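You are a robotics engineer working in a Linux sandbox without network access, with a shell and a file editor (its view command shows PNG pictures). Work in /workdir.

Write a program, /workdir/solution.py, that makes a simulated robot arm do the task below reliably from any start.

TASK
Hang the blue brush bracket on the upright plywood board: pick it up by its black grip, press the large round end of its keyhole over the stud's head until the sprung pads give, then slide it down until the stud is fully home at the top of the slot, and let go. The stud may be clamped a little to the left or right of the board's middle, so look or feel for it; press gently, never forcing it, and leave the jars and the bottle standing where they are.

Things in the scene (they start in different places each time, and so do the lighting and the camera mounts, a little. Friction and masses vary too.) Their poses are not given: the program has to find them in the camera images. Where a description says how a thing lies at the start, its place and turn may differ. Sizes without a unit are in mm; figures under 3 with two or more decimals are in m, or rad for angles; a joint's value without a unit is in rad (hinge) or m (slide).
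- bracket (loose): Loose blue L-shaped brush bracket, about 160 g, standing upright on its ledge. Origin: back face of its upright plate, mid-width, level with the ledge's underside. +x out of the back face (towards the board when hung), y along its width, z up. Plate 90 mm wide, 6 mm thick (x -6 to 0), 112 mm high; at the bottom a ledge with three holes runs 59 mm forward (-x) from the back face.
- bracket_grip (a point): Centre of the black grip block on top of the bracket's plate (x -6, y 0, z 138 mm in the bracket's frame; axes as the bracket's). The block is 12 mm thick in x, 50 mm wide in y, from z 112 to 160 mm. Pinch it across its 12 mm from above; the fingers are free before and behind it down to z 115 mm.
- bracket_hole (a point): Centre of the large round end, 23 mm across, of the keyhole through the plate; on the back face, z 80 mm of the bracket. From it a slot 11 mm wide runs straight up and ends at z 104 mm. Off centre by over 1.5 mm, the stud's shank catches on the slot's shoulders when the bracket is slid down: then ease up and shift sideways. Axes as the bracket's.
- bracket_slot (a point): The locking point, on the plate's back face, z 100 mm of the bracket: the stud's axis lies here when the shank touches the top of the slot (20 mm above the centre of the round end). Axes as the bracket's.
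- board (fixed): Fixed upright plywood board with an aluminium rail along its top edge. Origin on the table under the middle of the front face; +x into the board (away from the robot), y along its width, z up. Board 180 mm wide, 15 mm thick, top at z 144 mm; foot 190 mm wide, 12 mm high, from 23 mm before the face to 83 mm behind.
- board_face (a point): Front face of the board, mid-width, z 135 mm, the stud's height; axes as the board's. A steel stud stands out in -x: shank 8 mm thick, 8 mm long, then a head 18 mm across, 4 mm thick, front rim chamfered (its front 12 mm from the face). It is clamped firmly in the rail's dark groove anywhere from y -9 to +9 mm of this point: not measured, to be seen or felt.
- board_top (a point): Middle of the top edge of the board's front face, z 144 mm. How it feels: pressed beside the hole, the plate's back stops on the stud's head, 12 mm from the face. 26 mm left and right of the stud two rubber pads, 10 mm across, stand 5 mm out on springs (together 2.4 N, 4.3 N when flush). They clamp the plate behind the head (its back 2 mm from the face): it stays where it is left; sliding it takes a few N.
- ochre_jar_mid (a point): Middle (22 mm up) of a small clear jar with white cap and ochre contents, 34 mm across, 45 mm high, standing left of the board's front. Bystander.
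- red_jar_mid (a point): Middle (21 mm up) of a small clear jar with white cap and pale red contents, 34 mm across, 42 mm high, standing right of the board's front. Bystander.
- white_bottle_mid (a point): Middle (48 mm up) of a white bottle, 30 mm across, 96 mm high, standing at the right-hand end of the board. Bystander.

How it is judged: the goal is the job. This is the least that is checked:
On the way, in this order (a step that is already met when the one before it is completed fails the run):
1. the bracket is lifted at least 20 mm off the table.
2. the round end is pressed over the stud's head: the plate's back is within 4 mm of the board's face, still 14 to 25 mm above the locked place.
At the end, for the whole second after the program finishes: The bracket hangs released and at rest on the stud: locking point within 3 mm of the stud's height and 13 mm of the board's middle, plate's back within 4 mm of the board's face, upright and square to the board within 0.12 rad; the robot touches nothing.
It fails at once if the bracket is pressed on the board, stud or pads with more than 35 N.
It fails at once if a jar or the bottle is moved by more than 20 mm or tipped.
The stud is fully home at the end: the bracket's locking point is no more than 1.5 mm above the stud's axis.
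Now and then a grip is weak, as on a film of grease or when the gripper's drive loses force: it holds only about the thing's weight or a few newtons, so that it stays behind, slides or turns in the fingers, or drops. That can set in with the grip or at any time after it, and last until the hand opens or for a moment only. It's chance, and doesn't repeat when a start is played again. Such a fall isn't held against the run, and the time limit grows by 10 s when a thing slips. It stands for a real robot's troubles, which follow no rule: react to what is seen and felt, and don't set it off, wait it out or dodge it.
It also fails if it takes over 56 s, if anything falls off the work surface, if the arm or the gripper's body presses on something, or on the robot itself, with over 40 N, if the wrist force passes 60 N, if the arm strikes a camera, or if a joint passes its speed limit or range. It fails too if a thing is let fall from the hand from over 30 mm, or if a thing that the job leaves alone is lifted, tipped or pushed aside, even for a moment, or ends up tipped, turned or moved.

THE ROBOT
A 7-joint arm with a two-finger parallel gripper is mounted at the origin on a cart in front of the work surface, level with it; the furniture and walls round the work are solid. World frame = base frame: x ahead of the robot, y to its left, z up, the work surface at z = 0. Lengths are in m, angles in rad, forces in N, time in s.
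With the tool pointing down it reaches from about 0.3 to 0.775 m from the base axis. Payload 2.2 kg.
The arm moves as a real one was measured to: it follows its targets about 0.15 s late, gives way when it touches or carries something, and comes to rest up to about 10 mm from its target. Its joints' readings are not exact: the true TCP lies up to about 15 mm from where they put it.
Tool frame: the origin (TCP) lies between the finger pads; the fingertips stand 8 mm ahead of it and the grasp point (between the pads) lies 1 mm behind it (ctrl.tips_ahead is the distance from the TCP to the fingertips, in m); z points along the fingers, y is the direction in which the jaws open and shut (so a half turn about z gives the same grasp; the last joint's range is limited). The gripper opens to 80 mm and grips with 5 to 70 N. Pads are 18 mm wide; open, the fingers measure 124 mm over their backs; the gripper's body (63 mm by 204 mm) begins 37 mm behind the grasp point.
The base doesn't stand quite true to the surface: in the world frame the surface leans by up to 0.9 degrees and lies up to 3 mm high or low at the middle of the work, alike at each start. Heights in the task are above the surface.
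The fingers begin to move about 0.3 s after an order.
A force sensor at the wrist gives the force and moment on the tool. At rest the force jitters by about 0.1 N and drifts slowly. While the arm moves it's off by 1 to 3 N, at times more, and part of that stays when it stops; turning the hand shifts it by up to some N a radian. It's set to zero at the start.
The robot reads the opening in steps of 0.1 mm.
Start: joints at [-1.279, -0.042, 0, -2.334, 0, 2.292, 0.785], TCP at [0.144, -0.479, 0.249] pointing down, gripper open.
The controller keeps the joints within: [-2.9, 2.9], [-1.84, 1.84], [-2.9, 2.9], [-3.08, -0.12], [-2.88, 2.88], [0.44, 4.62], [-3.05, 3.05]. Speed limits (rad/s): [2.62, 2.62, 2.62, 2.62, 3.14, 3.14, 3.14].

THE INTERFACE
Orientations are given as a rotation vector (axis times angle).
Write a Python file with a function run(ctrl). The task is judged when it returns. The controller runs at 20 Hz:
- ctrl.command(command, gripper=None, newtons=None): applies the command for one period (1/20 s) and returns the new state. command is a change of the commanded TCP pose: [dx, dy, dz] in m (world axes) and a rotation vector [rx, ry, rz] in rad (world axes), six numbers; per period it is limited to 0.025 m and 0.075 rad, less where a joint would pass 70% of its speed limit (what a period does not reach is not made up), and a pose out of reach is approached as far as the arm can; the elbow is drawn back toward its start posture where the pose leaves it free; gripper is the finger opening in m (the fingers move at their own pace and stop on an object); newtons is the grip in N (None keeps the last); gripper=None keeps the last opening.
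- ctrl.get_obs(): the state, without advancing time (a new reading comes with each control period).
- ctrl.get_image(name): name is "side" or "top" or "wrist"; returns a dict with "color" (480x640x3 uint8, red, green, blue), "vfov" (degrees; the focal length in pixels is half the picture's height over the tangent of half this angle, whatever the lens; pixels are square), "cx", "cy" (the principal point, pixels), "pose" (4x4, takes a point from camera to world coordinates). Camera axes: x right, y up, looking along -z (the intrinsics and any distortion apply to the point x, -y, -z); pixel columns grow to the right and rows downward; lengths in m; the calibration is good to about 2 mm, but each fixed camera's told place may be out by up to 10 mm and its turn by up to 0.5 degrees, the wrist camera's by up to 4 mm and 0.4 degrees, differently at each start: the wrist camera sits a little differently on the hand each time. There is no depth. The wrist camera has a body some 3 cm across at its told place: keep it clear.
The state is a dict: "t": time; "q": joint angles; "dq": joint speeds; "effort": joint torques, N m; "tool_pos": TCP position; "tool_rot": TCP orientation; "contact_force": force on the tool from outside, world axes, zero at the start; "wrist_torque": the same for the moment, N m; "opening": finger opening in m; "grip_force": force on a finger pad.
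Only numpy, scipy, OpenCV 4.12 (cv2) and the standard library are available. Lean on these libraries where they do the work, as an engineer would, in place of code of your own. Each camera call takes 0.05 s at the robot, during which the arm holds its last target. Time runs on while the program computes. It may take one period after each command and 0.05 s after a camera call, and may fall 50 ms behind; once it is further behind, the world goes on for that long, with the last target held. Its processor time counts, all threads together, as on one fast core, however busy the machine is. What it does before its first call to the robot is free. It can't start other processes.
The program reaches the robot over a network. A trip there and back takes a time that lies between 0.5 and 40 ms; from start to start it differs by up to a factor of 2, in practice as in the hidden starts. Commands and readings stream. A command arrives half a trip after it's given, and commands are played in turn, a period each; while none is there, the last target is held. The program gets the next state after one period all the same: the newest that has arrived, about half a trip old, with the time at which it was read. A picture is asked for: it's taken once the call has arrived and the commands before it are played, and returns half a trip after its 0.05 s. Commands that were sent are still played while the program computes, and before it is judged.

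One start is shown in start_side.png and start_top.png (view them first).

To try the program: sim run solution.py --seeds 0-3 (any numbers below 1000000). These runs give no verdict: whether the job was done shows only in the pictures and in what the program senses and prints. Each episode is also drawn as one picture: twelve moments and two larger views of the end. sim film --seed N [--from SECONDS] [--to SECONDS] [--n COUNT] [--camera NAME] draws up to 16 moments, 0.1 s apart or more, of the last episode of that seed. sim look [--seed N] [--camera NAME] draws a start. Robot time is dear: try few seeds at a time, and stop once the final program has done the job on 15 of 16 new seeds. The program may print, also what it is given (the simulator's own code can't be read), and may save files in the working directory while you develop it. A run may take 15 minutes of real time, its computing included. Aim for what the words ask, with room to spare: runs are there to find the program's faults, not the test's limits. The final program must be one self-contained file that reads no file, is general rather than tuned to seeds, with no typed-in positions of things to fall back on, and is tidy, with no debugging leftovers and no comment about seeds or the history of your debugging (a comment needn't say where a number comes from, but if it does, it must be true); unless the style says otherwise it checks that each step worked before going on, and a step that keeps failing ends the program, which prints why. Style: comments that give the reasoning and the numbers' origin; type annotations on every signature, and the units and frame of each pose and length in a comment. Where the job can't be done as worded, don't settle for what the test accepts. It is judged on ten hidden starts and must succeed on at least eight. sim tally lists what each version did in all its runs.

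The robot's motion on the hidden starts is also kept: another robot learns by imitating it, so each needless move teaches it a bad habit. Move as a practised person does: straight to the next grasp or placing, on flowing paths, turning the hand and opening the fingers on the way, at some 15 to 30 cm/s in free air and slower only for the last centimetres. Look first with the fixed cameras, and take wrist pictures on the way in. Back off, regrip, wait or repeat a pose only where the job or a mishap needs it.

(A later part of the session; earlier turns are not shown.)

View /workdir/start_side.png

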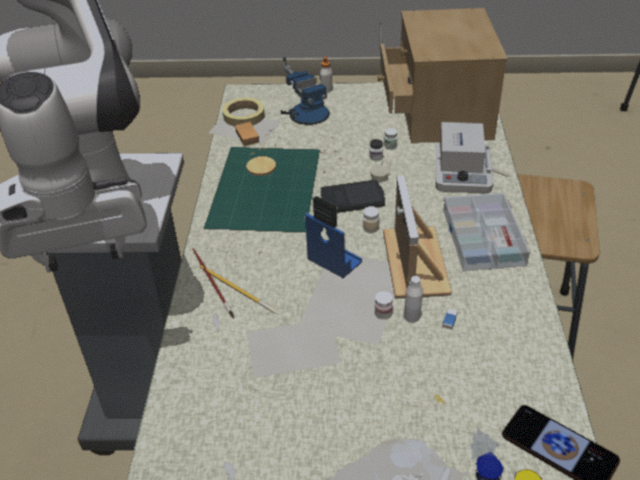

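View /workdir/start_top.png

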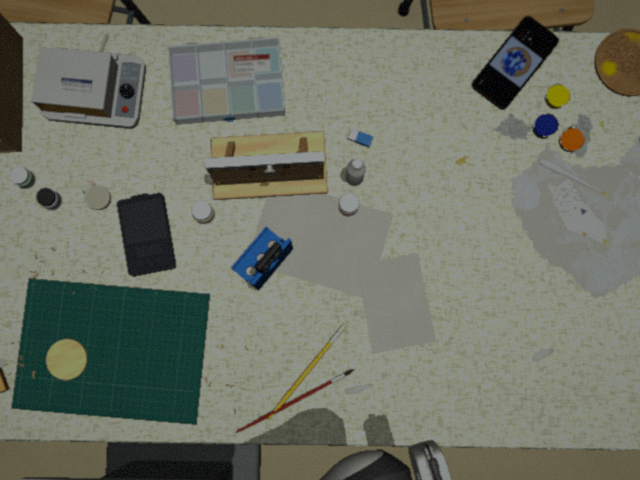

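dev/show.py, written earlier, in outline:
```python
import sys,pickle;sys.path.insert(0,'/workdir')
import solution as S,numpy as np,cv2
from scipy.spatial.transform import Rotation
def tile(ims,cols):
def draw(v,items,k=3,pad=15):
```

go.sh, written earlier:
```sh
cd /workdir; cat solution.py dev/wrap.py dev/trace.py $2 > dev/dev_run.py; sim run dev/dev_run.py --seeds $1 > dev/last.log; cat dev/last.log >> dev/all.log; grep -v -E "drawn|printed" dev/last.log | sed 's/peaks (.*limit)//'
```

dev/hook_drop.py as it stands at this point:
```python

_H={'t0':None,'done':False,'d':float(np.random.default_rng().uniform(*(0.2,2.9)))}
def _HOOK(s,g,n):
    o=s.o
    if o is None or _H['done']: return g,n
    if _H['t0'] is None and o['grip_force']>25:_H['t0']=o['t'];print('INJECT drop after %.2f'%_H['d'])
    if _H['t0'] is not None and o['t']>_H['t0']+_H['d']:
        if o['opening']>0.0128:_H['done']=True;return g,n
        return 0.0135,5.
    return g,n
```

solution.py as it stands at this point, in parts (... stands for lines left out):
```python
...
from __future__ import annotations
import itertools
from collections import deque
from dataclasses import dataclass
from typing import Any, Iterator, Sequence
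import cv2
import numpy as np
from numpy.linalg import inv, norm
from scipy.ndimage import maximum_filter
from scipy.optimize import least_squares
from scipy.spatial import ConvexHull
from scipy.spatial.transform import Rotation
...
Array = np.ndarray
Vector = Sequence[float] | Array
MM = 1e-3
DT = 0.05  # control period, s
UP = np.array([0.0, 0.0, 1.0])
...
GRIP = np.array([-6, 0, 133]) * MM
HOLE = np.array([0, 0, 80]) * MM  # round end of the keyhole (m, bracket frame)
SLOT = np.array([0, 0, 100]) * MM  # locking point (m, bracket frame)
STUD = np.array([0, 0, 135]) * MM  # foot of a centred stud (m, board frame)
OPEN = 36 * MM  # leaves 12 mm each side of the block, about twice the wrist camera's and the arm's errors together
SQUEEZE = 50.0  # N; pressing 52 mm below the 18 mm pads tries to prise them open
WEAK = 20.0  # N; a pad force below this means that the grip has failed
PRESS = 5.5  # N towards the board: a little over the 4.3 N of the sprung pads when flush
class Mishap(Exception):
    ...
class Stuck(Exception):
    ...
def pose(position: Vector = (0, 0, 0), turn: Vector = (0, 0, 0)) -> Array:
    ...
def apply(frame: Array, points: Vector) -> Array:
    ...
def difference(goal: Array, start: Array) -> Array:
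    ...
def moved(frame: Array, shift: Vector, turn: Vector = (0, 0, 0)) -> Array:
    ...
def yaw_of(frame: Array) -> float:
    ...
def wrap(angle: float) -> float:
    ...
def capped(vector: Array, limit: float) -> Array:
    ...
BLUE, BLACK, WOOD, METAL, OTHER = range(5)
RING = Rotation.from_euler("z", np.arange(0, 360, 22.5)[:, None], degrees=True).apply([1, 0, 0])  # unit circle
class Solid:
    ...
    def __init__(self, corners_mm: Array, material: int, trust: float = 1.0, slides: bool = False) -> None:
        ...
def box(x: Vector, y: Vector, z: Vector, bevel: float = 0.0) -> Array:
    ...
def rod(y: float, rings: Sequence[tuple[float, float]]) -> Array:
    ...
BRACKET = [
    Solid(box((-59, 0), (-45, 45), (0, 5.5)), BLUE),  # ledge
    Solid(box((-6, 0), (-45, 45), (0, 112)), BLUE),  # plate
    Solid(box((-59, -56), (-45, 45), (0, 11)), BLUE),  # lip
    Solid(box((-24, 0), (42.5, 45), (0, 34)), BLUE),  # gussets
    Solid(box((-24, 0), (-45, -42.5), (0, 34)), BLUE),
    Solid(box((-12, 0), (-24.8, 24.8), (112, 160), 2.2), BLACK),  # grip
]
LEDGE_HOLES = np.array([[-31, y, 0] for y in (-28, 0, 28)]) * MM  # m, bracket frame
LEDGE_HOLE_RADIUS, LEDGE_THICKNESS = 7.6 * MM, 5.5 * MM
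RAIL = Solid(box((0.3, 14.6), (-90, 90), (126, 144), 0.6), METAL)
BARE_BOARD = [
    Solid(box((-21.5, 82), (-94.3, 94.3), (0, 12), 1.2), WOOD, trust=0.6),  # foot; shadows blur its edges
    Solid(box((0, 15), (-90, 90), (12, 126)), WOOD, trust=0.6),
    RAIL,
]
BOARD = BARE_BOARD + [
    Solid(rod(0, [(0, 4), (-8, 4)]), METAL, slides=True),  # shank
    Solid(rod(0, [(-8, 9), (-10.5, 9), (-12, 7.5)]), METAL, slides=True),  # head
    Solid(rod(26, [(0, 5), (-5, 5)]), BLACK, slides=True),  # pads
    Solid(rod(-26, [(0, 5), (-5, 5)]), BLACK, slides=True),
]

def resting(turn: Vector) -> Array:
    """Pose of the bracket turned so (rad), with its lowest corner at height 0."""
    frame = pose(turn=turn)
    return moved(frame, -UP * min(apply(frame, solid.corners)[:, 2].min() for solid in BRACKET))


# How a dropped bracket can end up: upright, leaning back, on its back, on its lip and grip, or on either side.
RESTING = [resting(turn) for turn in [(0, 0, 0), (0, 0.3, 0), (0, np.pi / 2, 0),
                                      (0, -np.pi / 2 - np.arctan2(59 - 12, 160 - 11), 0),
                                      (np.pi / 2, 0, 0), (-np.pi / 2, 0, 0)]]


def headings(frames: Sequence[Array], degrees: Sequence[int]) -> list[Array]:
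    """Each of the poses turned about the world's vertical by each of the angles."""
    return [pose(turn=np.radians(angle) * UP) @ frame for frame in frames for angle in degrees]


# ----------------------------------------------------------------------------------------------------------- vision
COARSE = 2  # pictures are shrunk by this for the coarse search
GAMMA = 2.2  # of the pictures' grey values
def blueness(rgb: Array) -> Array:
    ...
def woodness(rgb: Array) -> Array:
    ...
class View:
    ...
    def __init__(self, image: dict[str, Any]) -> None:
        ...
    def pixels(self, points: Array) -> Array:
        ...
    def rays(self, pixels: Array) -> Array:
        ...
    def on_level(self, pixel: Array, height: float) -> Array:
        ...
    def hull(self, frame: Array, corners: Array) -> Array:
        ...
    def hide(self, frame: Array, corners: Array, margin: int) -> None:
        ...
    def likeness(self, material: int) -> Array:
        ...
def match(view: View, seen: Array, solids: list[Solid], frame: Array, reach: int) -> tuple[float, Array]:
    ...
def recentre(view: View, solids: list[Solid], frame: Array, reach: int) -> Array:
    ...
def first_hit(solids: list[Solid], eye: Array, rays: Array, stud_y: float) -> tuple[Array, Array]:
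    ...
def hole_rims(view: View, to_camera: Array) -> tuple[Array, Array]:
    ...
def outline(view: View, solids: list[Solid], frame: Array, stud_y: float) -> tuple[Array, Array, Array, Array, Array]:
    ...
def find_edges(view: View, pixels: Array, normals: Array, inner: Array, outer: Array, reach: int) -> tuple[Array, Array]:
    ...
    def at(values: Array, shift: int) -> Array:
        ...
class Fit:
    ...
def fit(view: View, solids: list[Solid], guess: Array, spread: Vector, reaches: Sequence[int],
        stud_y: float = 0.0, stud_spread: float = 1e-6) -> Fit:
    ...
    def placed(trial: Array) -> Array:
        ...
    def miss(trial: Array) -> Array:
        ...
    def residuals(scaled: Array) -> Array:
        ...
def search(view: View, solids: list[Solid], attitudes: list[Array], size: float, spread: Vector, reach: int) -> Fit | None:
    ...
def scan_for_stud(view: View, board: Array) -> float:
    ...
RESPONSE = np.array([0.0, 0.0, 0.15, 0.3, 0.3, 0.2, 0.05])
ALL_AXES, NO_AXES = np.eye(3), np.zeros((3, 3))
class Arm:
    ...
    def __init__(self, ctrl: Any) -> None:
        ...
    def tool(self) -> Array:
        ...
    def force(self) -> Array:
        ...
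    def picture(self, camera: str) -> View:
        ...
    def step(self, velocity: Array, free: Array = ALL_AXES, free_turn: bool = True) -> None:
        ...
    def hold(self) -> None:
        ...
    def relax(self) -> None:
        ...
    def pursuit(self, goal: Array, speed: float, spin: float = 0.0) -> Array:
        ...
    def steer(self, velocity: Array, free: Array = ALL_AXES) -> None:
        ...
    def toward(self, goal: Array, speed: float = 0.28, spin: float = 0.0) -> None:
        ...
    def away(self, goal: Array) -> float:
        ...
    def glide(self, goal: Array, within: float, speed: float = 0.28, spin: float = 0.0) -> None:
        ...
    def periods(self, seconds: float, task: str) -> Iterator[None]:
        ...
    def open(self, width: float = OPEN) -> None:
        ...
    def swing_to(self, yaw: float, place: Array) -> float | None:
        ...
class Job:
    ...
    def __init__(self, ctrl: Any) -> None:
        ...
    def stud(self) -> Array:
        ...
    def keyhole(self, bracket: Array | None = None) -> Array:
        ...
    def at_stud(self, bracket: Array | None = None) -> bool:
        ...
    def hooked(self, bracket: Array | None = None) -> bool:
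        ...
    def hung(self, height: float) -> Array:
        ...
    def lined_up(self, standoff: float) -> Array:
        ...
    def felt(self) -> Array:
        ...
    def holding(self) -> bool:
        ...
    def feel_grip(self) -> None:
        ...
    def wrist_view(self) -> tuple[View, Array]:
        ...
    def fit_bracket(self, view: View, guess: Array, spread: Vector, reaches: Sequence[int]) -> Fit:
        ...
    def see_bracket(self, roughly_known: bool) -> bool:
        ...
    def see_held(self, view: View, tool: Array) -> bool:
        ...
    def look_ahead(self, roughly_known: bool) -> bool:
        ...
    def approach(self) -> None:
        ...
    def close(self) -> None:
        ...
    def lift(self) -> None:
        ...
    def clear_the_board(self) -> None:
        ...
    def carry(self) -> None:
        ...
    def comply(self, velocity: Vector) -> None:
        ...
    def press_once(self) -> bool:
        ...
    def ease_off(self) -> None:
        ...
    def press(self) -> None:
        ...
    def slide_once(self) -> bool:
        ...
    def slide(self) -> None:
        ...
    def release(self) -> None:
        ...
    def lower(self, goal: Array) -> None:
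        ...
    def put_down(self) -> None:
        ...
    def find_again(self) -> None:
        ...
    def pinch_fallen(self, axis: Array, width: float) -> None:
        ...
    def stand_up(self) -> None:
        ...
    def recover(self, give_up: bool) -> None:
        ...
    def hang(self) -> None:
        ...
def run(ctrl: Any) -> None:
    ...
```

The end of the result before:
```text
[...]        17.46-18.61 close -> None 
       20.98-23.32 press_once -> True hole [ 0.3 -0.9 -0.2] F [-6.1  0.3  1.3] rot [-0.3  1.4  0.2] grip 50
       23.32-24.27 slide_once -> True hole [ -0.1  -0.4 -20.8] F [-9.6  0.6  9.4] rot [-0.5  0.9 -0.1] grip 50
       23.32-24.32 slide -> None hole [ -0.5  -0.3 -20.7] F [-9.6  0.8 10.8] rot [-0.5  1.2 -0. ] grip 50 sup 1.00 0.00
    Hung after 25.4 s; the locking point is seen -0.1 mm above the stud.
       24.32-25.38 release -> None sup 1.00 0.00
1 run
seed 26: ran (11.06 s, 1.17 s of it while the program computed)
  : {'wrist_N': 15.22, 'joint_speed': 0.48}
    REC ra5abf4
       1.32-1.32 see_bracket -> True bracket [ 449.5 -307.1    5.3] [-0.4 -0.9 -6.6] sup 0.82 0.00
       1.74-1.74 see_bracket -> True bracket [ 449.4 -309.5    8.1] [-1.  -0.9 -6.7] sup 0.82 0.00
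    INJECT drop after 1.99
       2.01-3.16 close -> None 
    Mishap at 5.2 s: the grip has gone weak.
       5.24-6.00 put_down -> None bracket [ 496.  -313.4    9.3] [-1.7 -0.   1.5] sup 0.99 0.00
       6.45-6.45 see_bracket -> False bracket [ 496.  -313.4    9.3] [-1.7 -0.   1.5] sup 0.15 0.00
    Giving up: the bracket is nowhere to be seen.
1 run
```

```bash
cd /workdir && python3 -c "
import sys;sys.path.insert(0,'dev')
from show import *
R=load('ra5abf4')
cv2.imwrite('m.png',tile([i[1]['color'][...,::-1] for i in R['img'][-6:]],3))
for f in R['fit'][-14:]: print(f[0],f[3],f[-1]['pose'][:3,3]*1000,Rotation.from_matrix(f[-1]['pose'][:3,:3]).as_euler('xyz',degrees=True),f[-1]['support'])
"
```

View /workdir/m.png

```text
12 bracket [ 524.38 -341.52   70.91] [-97.1   -1.79  12.62] 0.16083916083916083
12 bracket [ 526.43 -308.06   17.13] [-0.13 -5.16  2.09] 0.5
12 bracket [ 496.64 -334.96   48.78] [ 88.67   1.11 177.86] 0.10948905109489052
13 bracket [ 526.24 -308.47   20.2 ] [ 0.74 -4.96  2.03] 0.5
14 bracket [ 530.19 -340.7    60.09] [-92.97   1.71  17.03] 0.1111111111111111
14 bracket [ 500.93 -354.97   35.22] [  84.89    1.08 -179.27] 0.26865671641791045
14 bracket [ 466.8  -311.11   20.31] [  -2.29   -5.07 -177.05] 0.3950617283950617
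14 bracket [ 467.58 -309.95   10.45] [   2.63   -1.54 -178.29] 0.2647058823529412
15 bracket [ 466.18 -310.81   20.75] [   0.85   -5.11 -178.32] 0.41379310344827586
16 bracket [ 528.41 -339.19   58.95] [-95.09   3.47  16.78] 0.1510791366906475
16 bracket [ 459.76 -315.72    7.67] [   0.17   -6.23 -166.84] 0.1746987951807229
16 bracket [ 504.13 -351.61   66.96] [  94.65    4.83 -176.92] 0.23741007194244604
16 bracket [ 481.97 -298.05    9.93] [  2.4    0.08 151.62] 0.12432432432432433
17 bracket [ 510.86 -351.68   53.3 ] [  91.98   11.54 -174.61] 0.24444444444444444
```

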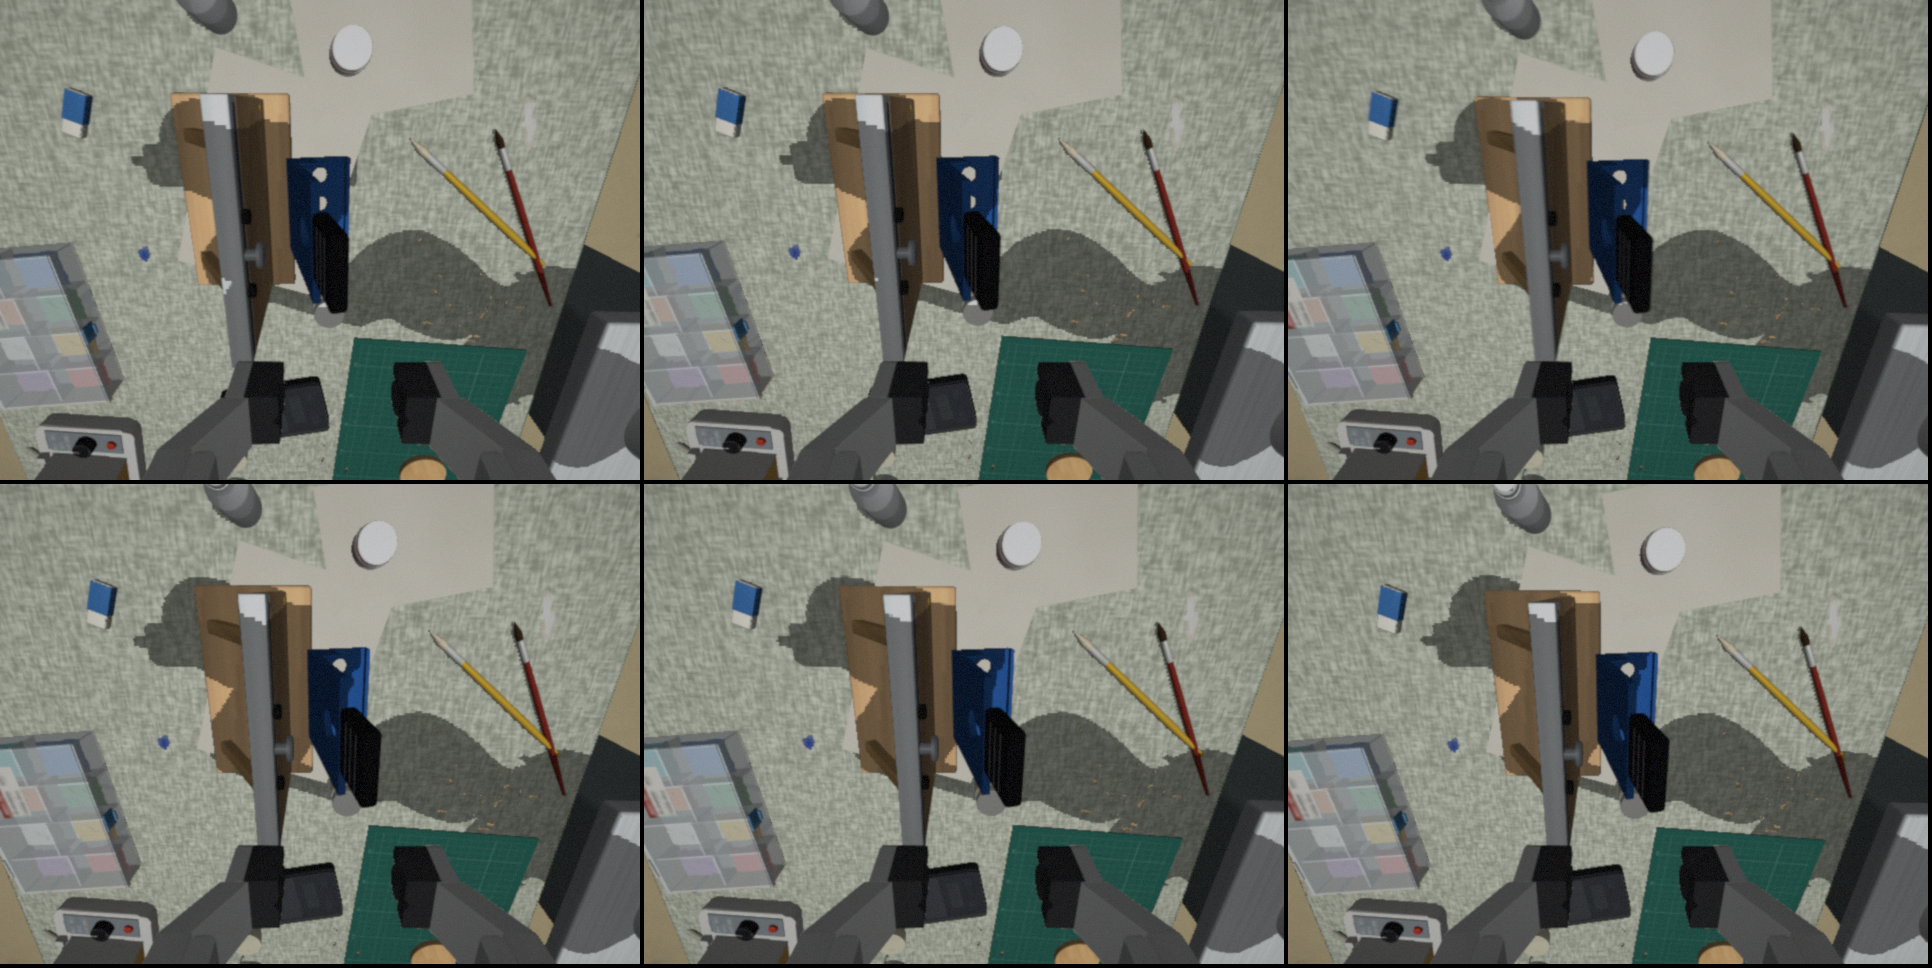

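```bash
cd /workdir && python3 - <<'EOF'
s=open('solution.py').read()
a=s.index('# How a dropped bracket can end up');b=s.index('def headings')
s=s[:a]+'''# How a dropped bracket can end up: upright, leaning back on the board, tipped forward by the board's foot, on its back,
# on its lip and grip, or on either side.
RESTING = [resting(turn) for turn in [(0, 0, 0), (0, 0.3, 0), (0, -0.25, 0), (0, np.pi / 2, 0),
                                      (0, -np.pi / 2 - np.arctan2(59 - 12, 160 - 11), 0),
                                      (np.pi / 2, 0, 0), (-np.pi / 2, 0, 0)]]


'''+s[b:]
open('solution.py','w').write(s)
EOF
python3 -c "
import sys,time;sys.path.insert(0,'dev')
from show import *
R=load('ra5abf4')
for i in (-8,-6,-4,-2):
  v=S.View(R['img'][i][1]);v.hidden=[f for f in R['fit'] if f[0]==len(R['img'])+i][0][2]
  t=time.time();f=S.search(v,S.BRACKET,[S.moved(f,.009*S.UP) for f in S.headings(S.RESTING,range(0,360,15))],0.08,[.01]*3+[.15]*3,14)
  print(f.pose[:3,3]*1000,Rotation.from_matrix(f.pose[:3,:3]).as_euler('xyz',degrees=True),f.support,time.time()-t)
"
sed "s/uniform(\*(0.2,2.9))/uniform(*(1.97,1.99))/" dev/hook_drop.py > dev/h.py; bash dev/go.sh 26 dev/h.py | grep -v look_ahead; sed "s/uniform(\*(0.2,2.9))/uniform(*(1.0,3.6))/" dev/hook_drop.py > dev/h.py; bash dev/go.sh 46-49 dev/h.py | grep -v look_ahead
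```

```text
[ 525.91 -308.06   22.81] [ -1.51 -12.92   2.15] 0.9342105263157895 0.38181447982788086
[ 526.33 -308.25   22.55] [ -1.39 -12.91   2.16] 0.9470198675496688 0.37776732444763184
[ 526.45 -308.57   21.86] [ -1.4  -12.86   1.9 ] 0.9047619047619048 0.3528156280517578
[ 525.94 -308.7    22.68] [ -1.26 -12.83   2.  ] 0.8865248226950354 0.3750600814819336
seed 26: ran (15.71 s, 0.27 s of it while the program computed)
  : {'wrist_N': 15.89, 'joint_speed': 0.48}
    REC r744d82
       1.27-1.27 see_bracket -> True bracket [ 449.5 -307.1    5.4] [-0.4 -0.9 -6.6] sup 0.82 0.00
       1.68-1.68 see_bracket -> True bracket [ 449.5 -309.5    8. ] [-1.  -0.9 -6.6] sup 0.81 0.00
    INJECT drop after 1.98
       1.95-3.10 close -> None 
    Mishap at 5.1 s: the grip has gone weak.
       5.13-5.84 put_down -> None bracket [ 495.9 -313.4    9.3] [-1.7 -0.   1.6] sup 0.97 0.00
       6.34-6.34 see_bracket -> False bracket [ 495.9 -313.4    9.3] [-1.7 -0.   1.6] sup 0.10 0.00
       6.34-7.15 find_again -> None bracket [ 517.6 -310.4   10.1] [-1.4 -0.2  1.7] sup 0.97 0.00
       7.15-7.15 see_bracket -> True bracket [ 517.6 -310.4   10.1] [-1.4 -0.2  1.7] sup 0.96 0.00
       7.65-7.65 see_bracket -> True bracket [ 517.6 -310.5   10.2] [-1.4 -0.3  1.7] sup 0.96 0.00
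       8.22-9.37 close -> None 
       9.88-12.19 press_once -> True hole [2.2 0.2 0.3] F [-5.8  0.1  0.8] rot [ 0.4  0.8 -0.1] grip 50
       12.19-13.24 slide_once -> True hole [  1.   -1.  -22.6] F [-7.6  2.8 10.7] rot [ 0.5  1.2 -0.4] grip 50
       12.19-13.29 slide -> None hole [ -0.4  -0.4 -23.1] F [-8.3  2.5 11. ] rot [ 0.7  2.2 -0.2] grip 50 sup 0.99 0.00
    Hung after 14.3 s; the locking point is seen -1.7 mm above the stud.
       13.29-14.35 release -> None sup 0.91 0.00
1 run
seed 46: ran (17.07 s, 0.22 s of it while the program computed)
  : {'wrist_N': 18.13, 'joint_speed': 0.4}
    REC r8c5824
       1.67-1.67 see_bracket -> True bracket [ 440.  -169.5    5.5] [  0.3   1.1 125.5] sup 0.99 0.00
       2.03-2.03 see_bracket -> True bracket [ 441.2 -169.1    5.7] [  0.4   1.3 125.5] sup 0.97 0.00
    INJECT drop after 2.54
       2.25-3.40 close -> None 
    Mishap at 6.0 s: the grip has gone weak.
       6.12-6.73 put_down -> None bracket [ 578.4 -323.7    7.7] [-1.4 -0.9  1.1] sup 0.90 0.00
       7.23-7.23 see_bracket -> False bracket [ 578.4 -323.7    7.7] [-1.4 -0.9  1.1] sup 0.12 0.00
       7.23-8.09 find_again -> None bracket [ 548.8 -313.7    7.4] [ -1.4  -1.2 -32.1] sup 0.92 0.00
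       8.09-8.09 see_bracket -> True bracket [ 548.8 -313.7    7.5] [ -1.4  -1.2 -32.1] sup 0.93 0.00
       8.93-8.93 see_bracket -> True bracket [ 548.4 -312.3    7.6] [ -1.3  -1.2 -32. ] sup 0.96 0.00
       9.20-10.35 close -> None 
       11.42-13.66 press_once -> True hole [0.2 0.7 0. ] F [-5.8  0.3  1.1] rot [0.6 1.1 0.4] grip 50
       13.66-14.61 slide_once -> True hole [ -0.4  -0.6 -21.8] F [-8.5  0.7 11.6] rot [0.5 1.2 0.2] grip 50
       13.66-14.66 slide -> None hole [ -0.6  -0.7 -21.6] F [-8.9  1.7 10.2] rot [ 0.7  1.5 -0. ] grip 50 sup 0.94 0.00
    Hung after 15.7 s; the locking point is seen -0.7 mm above the stud.
       14.66-15.72 release -> None sup 0.87 0.00
seed 47: ran (16.96 s, 0.25 s of it while the program computed)
  : {'wrist_N': 12.84, 'joint_speed': 0.41}
    REC rdbe240
       1.77-1.77 see_bracket -> True bracket [ 504.8 -167.9   -3.1] [-1.2  0.5 61.8] sup 0.61 0.00
       2.08-2.08 see_bracket -> True bracket [ 502.9 -171.6    0.2] [-0.9  1.7 62.8] sup 0.82 0.00
    INJECT drop after 2.71
       2.40-3.55 close -> None 
       3.90 held True moved [-0.1 -0.   2.7] [0.1 0.5 0.2] sup 0.99 0.00 grip 40
    Mishap at 6.3 s: the grip has gone weak.
       6.34-7.10 put_down -> None bracket [ 566.4 -242.6    5.8] [ -1.5  -0.2 -14.2] sup 0.98 0.00
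       7.55-7.55 see_bracket -> False bracket [ 566.4 -242.6    5.8] [ -1.5  -0.2 -14.2] sup 0.03 0.00
       7.55-8.41 find_again -> None bracket [ 590.5 -242.4    5.4] [ -1.1  -0.4 -14.2] sup 0.95 0.00
       8.41-8.41 see_bracket -> True bracket [ 590.5 -242.4    5.4] [ -1.1  -0.4 -14.2] sup 0.95 0.00
       8.89-8.89 see_bracket -> True bracket [ 590.5 -242.4    5.4] [ -1.1  -0.4 -14.3] sup 0.96 0.00
       9.51-10.66 close -> None 
       11.18-13.44 press_once -> True hole [ 1.3  0.3 -0. ] F [-5.8  0.2  1.7] rot [0.6 1.1 0.1] grip 50
       13.44-14.49 slide_once -> True hole [  0.9  -0.1 -23. ] F [-8.7  0.7 10. ] rot [0.4 0.6 0. ] grip 50
       13.44-14.54 slide -> None hole [ -0.1   0.  -22.9] F [-8.7  0.6 10.6] rot [0.4 1.2 0.1] grip 50 sup 0.98 0.00
    Hung after 15.6 s; the locking point is seen -1.0 mm above the stud.
       14.54-15.60 release -> None sup 0.88 0.00
seed 48: ran (20.78 s, 0.28 s of it while the program computed)
  : {'wrist_N': 21.29, 'joint_speed': 0.43}
    REC r96cbfb
       1.22-1.22 see_bracket -> True bracket [ 395.8 -285.2    4.5] [   0.9   -1.4 -117.5] sup 0.86 0.00
       1.58-1.58 see_bracket -> True bracket [ 397.4 -284.9    5.4] [   0.9   -1.4 -117.4] sup 0.89 0.00
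       1.85-3.00 close -> None 
    INJECT drop after 2.64
    Mishap at 5.7 s: the grip has gone weak.
       5.83-6.35 put_down -> None bracket [ 544.2 -244.6    4.7] [-1.2 -0.5  6.1] sup 1.00 0.00
       6.95-6.95 see_bracket -> False bracket [ 544.2 -244.6    4.7] [-1.2 -0.5  6.1] sup 0.17 0.00
       6.95-7.82 find_again -> None bracket [ 544.7 -244.8    6.5] [-1.4 -0.6 -7.2] sup 0.95 0.00
       7.82-7.82 see_bracket -> True bracket [ 544.8 -244.8    6.7] [-1.4 -0.7 -7.2] sup 0.95 0.00
       8.33-8.33 see_bracket -> True bracket [ 544.8 -244.8    6.8] [-1.4 -0.7 -7.2] sup 0.95 0.00
       8.80-10.00 close -> None 
    Mishap at 12.0 s: the grip has gone weak.
       12.06-13.22 put_down -> None bracket [ 544.8 -244.8    6.8] [-1.4 -0.7 -7.2] sup 0.95 0.00
       13.68-13.68 see_bracket -> True bracket [ 541.  -243.1    5.8] [-1.1 -0.8 -7.1] sup 0.96 0.00
       13.68-14.39 close -> None 
       14.96-17.35 press_once -> True hole [-0.1  0.2 -0. ] F [-5.6 -0.6  1.5] rot [0.5 1.1 0.7] grip 50
       17.35-18.30 slide_once -> True hole [ -0.7  -0.8 -20. ] F [-9.   2.7 14.7] rot [0.7 1.5 0.3] grip 50
       17.35-18.35 slide -> None hole [ -0.9  -0.8 -20.3] F [-9.3  2.  11.4] rot [0.7 1.8 0.1] grip 50 sup 0.99 0.00
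    Hung after 19.4 s; the locking point is seen +0.4 mm above the stud.
       18.35-19.42 release -> None sup 0.93 0.00
seed 49: ran (12.93 s)
  : {'wrist_N': 13.34, 'joint_speed': 0.37}
    REC ra7e581
       1.42-1.42 see_bracket -> True bracket [ 428.3 -225.8    3.8] [-0.7  0.4 44.5] sup 0.79 0.00
       1.78-1.78 see_bracket -> True bracket [ 429.  -227.2    6.3] [-0.9  0.6 44.9] sup 0.81 0.00
       2.05-3.20 close -> None 
    INJECT drop after 2.22
    Mishap at 3.4 s: the grip has gone weak.
       3.50 held True moved [-2.3  2.1 -4.7] [ 0.5 -0.  -0. ] sup 0.96 0.00 grip 10
       3.50-4.67 put_down -> None bracket [ 429.  -227.2    6.3] [-0.9  0.6 44.9] sup 0.96 0.00
       5.12-5.12 see_bracket -> True bracket [ 429.1 -230.     6.2] [-1.   0.6 44.7] sup 0.91 0.00
       5.12-5.83 close -> None 
       7.20-9.49 press_once -> True hole [ 0.   1.2 -0.1] F [-5.6  0.8  1.2] rot [ 0.9  1.1 -0.2] grip 50
       9.49-10.44 slide_once -> True hole [ -0.7  -0.5 -21.4] F [-6.6  0.3  8.1] rot [ 0.9  1.3 -0.4] grip 50
       9.49-10.49 slide -> None hole [ -0.8  -0.5 -21.3] F [-9.   1.4 10. ] rot [ 1.   1.5 -0.3] grip 50 sup 0.95 0.00
    Hung after 11.6 s; the locking point is seen -0.3 mm above the stud.
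       10.49-11.56 release -> None sup 0.87 0.00
4 run
```

```bash
cd /workdir && python3 -c "
import sys;sys.path.insert(0,'dev')
from show import *
for r,a,b in (('rdbe240',3.4,6.3),('r3d7357',2.9,7.6),('rf2bacc',3.1,5.6),('r96cbfb',11.5,13.4),('ra7e581',3.1,4.8)):
  R=load(r);print(r)
  print(' '.join('%.2f:%.0f/%.0f/%.1f'%(o['t'],o['grip_force'],o['tool_pos'][2]*1000,o['contact_force'][2]) for c,g,n,o in R['cmd'] if a<o['t']<b))
"
```

```text
rdbe240
3.45:0/133/0.0 3.50:50/133/3.6 3.55:50/133/2.1 3.60:50/133/2.9 3.65:50/133/3.5 3.70:41/133/0.5 3.75:40/133/-2.3 3.80:40/135/-2.2 3.85:40/138/-3.2 3.90:40/144/-3.4 4.02:40/166/-0.6 4.07:40/176/-1.1 4.12:40/183/-0.2 4.17:40/190/-0.6 4.22:40/195/-0.7 4.27:40/199/-0.6 4.32:40/202/-0.2 4.37:40/204/-0.9 4.42:40/204/-1.1 4.47:40/205/-1.3 4.52:40/205/-0.7 4.57:40/205/-0.6 4.62:40/204/-0.9 4.67:40/204/0.1 4.72:40/203/0.1 4.77:40/201/-1.5 4.82:40/200/0.4 4.87:40/198/-1.1 4.92:40/197/-1.0 4.97:40/195/-1.2 5.02:40/193/-1.0 5.07:40/192/-1.9 5.12:40/192/-1.6 5.17:40/192/-1.4 5.22:40/192/-0.9 5.33:40/192/-0.7 5.38:40/191/-1.5 5.42:40/190/-1.5 5.47:40/189/-1.5 5.53:40/189/-1.9 5.58:40/189/-1.1 5.62:40/189/-0.8 5.67:40/189/-1.5 5.78:40/189/-1.1 5.83:40/188/-1.2 5.88:40/187/-1.7 5.93:40/187/-2.0 5.98:40/187/-1.7 6.03:40/188/-2.3 6.08:40/188/-1.3 6.19:40/189/-1.0 6.24:40/189/-1.4 6.29:5/189/-1.6
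r3d7357
2.95:0/139/-0.2 3.00:50/139/0.5 3.05:50/139/2.7 3.10:50/139/3.2 3.15:50/139/3.1 3.20:31/139/-1.1 3.25:28/140/-2.9 3.30:28/141/-3.2 3.35:28/144/-3.1 3.40:28/151/-4.7 3.51:28/171/-0.3 3.56:28/181/-0.9 3.61:28/189/-1.1 3.66:28/196/-1.9 3.71:28/202/-1.3 3.76:28/206/-0.7 3.81:28/209/-0.9 3.86:28/210/-1.0 3.91:28/209/-1.8 3.96:28/207/-1.0 4.01:28/205/-1.5 4.06:28/203/-1.6 4.11:28/202/-3.1 4.16:28/202/-3.1 4.21:28/202/-2.2 4.26:28/202/-1.0 4.31:28/202/-2.7 4.36:28/202/-2.0 4.41:28/201/-1.7 4.46:28/201/-1.2 4.51:28/200/-1.3 4.56:28/200/-1.9 4.61:28/200/-1.6 4.66:28/200/-0.5 4.71:28/200/-0.5 4.76:28/200/0.7 4.81:28/201/-0.2 4.92:28/201/-0.3 4.97:28/200/-1.0 5.02:28/199/-1.8 5.07:28/198/-1.3 5.12:28/196/-2.0 5.17:28/195/-1.2 5.22:28/194/-2.7 5.27:28/194/-2.6 5.32:28/194/-1.1 5.42:28/193/-1.4 5.47:28/193/-1.9 5.53:28/192/-1.8 5.58:28/192/-1.3 5.62:28/192/-1.5 5.67:28/192/-1.8 5.78:28/193/-2.0 5.83:28/193/-1.9 5.88:28/193/-1.6 5.93:28/193/-2.2 5.98:28/194/-1.8 6.03:28/194/-2.1 6.08:28/194/-1.8 6.13:28/194/-2.0 6.18:28/194/-1.6 6.23:28/194/-1.7 6.28:28/194/-2.3 6.33:28/194/-2.0 6.38:28/194/-1.3 6.43:28/194/-1.4 6.48:28/194/-2.2 6.53:28/194/-0.9 6.58:28/194/-1.1 6.63:28/194/-1.8 6.68:28/194/-1.6 6.73:28/194/-1.8 6.78:28/194/-0.9 6.83:28/194/-1.0 6.88:28/194/-1.0 6.93:28/194/-1.0 6.98:28/194/-1.4 7.03:28/194/-0.4 7.08:28/194/-0.8 7.13:28/194/-0.7 7.18:28/194/-0.5 7.23:28/194/0.0 7.28:28/194/1.5 7.33:28/194/2.1 7.38:28/194/2.6 7.43:28/194/2.4 7.48:28/193/2.1 7.53:28/191/1.7 7.58:28/190/1.4
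rf2bacc
3.15:50/145/2.2 3.20:50/145/2.8 3.25:50/145/5.0 3.30:50/145/3.8 3.35:15/145/1.1 3.40:12/145/-1.6 3.45:11/146/-1.1 3.50:11/149/-1.9 3.62:11/156/-0.6 3.67:11/158/-1.2 3.72:11/160/-0.9 3.77:11/160/0.4 3.82:11/160/1.0 3.87:11/159/1.8 3.92:11/158/1.3 3.97:11/157/1.3 4.02:11/155/0.9 4.07:11/154/0.4 4.12:11/152/1.0 4.17:11/151/0.8 4.22:11/151/0.4 4.27:11/150/0.8 4.32:11/150/1.3 4.37:11/150/1.1 4.42:11/150/0.9 4.47:11/150/1.0 4.52:11/150/1.2 4.57:11/149/1.3 4.62:11/149/1.3 4.67:11/149/1.0 4.72:11/149/0.9 4.77:11/148/0.9 4.82:11/148/1.4 4.87:11/148/1.4 4.92:11/148/1.2 4.97:11/148/1.0 5.02:11/148/1.1 5.07:11/148/1.4 5.12:11/148/1.1 5.17:11/148/1.1 5.22:11/148/1.1 5.27:11/148/1.4 5.32:11/148/1.4 5.37:11/148/1.1 5.42:11/147/1.2 5.47:11/147/1.2 5.52:20/147/1.4 5.57:20/147/2.0
r96cbfb
11.54:50/198/-1.4 11.59:50/198/-1.4 11.64:50/197/-1.7 11.76:50/196/-1.6 11.81:50/196/-2.1 11.86:50/196/-1.7 11.91:50/196/-1.7 11.96:22/197/-1.4 12.01:12/197/-1.3 12.06:12/197/-1.4 12.18:50/197/-1.6 12.22:50/197/-1.6 12.28:50/197/-1.4 12.32:50/196/-1.8 12.38:50/196/-0.7 12.43:50/194/-1.0 12.47:50/192/-1.8 12.53:50/190/-3.7 12.57:50/189/-2.5 12.62:50/189/-1.8 12.68:50/189/-1.4 12.72:50/188/-0.2 12.78:50/185/0.0 12.82:50/180/-1.7 12.88:50/175/-2.1 12.93:50/169/-0.7 12.97:50/163/-1.1 13.03:50/158/-0.7 13.07:50/153/-1.2 13.12:50/149/-0.9 13.18:50/146/32.3 13.22:50/147/-1.1 13.28:20/147/-1.1 13.32:20/147/-0.9 13.38:20/146/-0.9
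ra7e581
3.15:0/139/0.2 3.20:50/139/1.9 3.25:50/139/2.4 3.30:50/139/4.3 3.35:15/139/0.4 3.40:11/139/-1.6 3.45:10/140/-1.4 3.50:10/143/-1.4 3.62:10/151/-0.3 3.67:10/154/-0.0 3.72:10/156/-0.4 3.77:10/157/-0.4 3.82:10/157/1.3 3.87:10/156/1.4 3.92:10/155/1.2 3.97:10/154/1.1 4.02:10/153/0.8 4.07:10/152/1.0 4.12:10/150/0.5 4.17:10/149/1.6 4.22:10/148/1.2 4.27:10/147/1.5 4.32:10/146/1.5 4.37:10/145/0.9 4.42:10/144/0.5 4.47:10/144/0.9 4.52:10/143/1.3 4.57:10/143/0.7 4.62:10/142/0.6 4.67:10/142/0.4 4.72:20/142/-0.9 4.77:20/142/2.7
```

```bash
cd /workdir && python3 - <<'EOF'
import sys,glob,os;sys.path.insert(0,'dev')
from show import *
for f in sorted(glob.glob('data/r*.pkl'),key=os.path.getmtime)[-34:]:
    R=pickle.load(open(f,'rb'));C=R['cmd']
    g=np.array([c[1] for c in C]);z=np.array([c[3]['tool_pos'][2] for c in C]);F=np.array([c[3]['contact_force'] for c in C])
    e=np.nonzero(g==0)[0]
    if not len(e): continue
    e=e[-1];zz=(z[e-30:e+1]-z[e])*1000;fz=F[e-30:e+1,2]-F[e-60:e-45,2].mean()
    m=(zz>2)&(zz<13)
    if m.sum()>2 and 15<zz.max()<26: print(f[5:12],'slide force mean %.1f max %.1f'%(fz[m].mean(),fz[m].max()),'tail',' '.join('%.1f:%.1f'%p for p in zip(zz[-7:],fz[-7:])))
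EOF
```

```text
r83b9c7 slide force mean 3.8 max 4.5 tail 6.9:3.7 5.3:3.7 3.8:4.0 2.3:3.4 0.9:3.7 -0.0:11.1 0.0:11.4
r7a7f9e slide force mean 4.0 max 4.8 tail 6.4:4.2 4.9:4.8 3.4:4.0 1.9:3.8 0.3:7.1 0.0:11.4 0.0:12.0
r355348 slide force mean 2.7 max 3.5 tail 6.8:3.0 5.3:2.8 3.7:3.2 2.2:3.5 0.7:2.9 0.0:7.6 0.0:10.5
r33eded slide force mean 2.3 max 2.9 tail 5.4:1.7 3.9:1.8 2.3:2.1 0.7:2.4 0.1:7.2 0.1:9.5 0.0:12.0
rb697a1 slide force mean 3.4 max 3.7 tail 7.9:2.9 6.1:3.6 4.4:3.4 2.8:3.6 1.3:3.4 0.0:14.1 0.0:11.8
r541b8a slide force mean 3.4 max 3.6 tail 6.9:3.5 5.2:3.6 3.7:3.5 2.3:3.6 1.0:3.1 -0.0:12.2 0.0:11.5
r082a60 slide force mean 3.6 max 4.9 tail 7.2:3.4 5.6:4.9 4.1:3.5 2.7:3.6 1.1:2.6 0.0:12.0 0.0:11.3
r915160 slide force mean 3.4 max 4.0 tail 8.0:3.0 6.2:3.4 4.6:3.6 3.0:4.0 1.5:3.9 0.2:12.9 0.0:11.2
rd2681b slide force mean 2.1 max 2.4 tail 7.1:2.2 5.6:1.7 4.1:2.0 2.6:2.4 1.0:2.7 0.0:10.3 0.0:10.5
r8c1a99 slide force mean 2.5 max 2.8 tail 8.2:2.1 6.6:2.7 5.0:2.2 3.3:2.6 1.7:2.5 0.2:12.7 0.0:10.2
r4bf97d slide force mean 2.5 max 2.8 tail 7.7:2.8 6.1:2.7 4.4:2.4 2.9:2.5 1.4:3.3 0.1:13.8 0.0:11.2
rd92d10 slide force mean 2.1 max 2.7 tail 6.4:2.2 5.0:2.1 3.7:2.0 2.3:2.0 0.9:2.1 -0.0:8.7 0.0:8.1
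r79e5d1 slide force mean 3.7 max 4.0 tail 6.9:3.9 5.3:3.3 3.7:3.6 2.2:4.0 0.7:3.9 0.0:10.9 0.0:12.0
r1223da slide force mean 2.6 max 3.1 tail 7.5:2.4 5.9:3.1 4.3:3.1 2.8:1.8 1.1:1.9 -0.0:8.2 0.0:8.7
rfcb82c slide force mean 3.0 max 3.3 tail 8.1:3.3 6.4:3.2 4.7:2.8 3.1:3.0 1.6:3.2 0.2:10.5 0.0:10.6
r39d1bf slide force mean 3.9 max 4.7 tail 8.8:3.6 7.1:3.2 5.2:4.2 3.2:3.9 1.2:3.1 -0.0:10.9 0.0:10.8
rfaaae7 slide force mean 2.9 max 3.7 tail 8.0:2.8 6.2:2.6 4.4:2.7 2.6:3.1 0.9:3.2 0.0:10.5 0.0:12.6
rf2bacc slide force mean 6.6 max 8.7 tail 11.4:8.3 10.0:7.9 8.0:4.9 5.5:5.0 2.8:4.0 0.3:8.4 0.0:9.8
r83a35f slide force mean 5.5 max 7.1 tail 7.0:4.0 4.1:2.9 1.2:2.9 0.1:4.0 0.1:7.4 0.1:8.7 0.0:9.9
r1554ac slide force mean 2.4 max 2.6 tail 6.8:2.0 5.1:2.3 3.6:2.6 2.1:2.5 0.7:2.7 0.0:9.3 0.0:10.7
ra5abf4 slide force mean -0.2 max 1.2 tail 10.6:-1.0 9.8:-0.9 9.4:-0.9 8.9:0.4 7.4:1.2 4.1:0.5 0.0:24.9
r744d82 slide force mean 3.4 max 3.8 tail 7.4:3.3 5.8:3.4 4.1:3.6 2.5:3.6 1.0:3.4 -0.0:10.4 0.0:10.7
r8c5824 slide force mean 2.0 max 2.4 tail 7.7:2.0 6.1:2.0 4.6:2.2 3.0:2.4 1.6:2.4 0.1:11.4 0.0:10.0
r96cbfb slide force mean 3.0 max 3.6 tail 7.0:3.0 5.7:3.4 4.4:2.6 2.9:3.6 1.4:3.9 0.0:14.8 0.0:11.5
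ra7e581 slide force mean 2.1 max 2.3 tail 8.3:2.2 6.6:2.3 5.0:1.8 3.3:2.0 1.8:2.0 0.3:7.5 0.0:9.3
rdbe240 slide force mean 3.1 max 3.7 tail 6.6:3.7 5.0:3.1 3.6:3.1 2.1:2.7 0.7:3.2 -0.0:10.0 0.0:10.6
```

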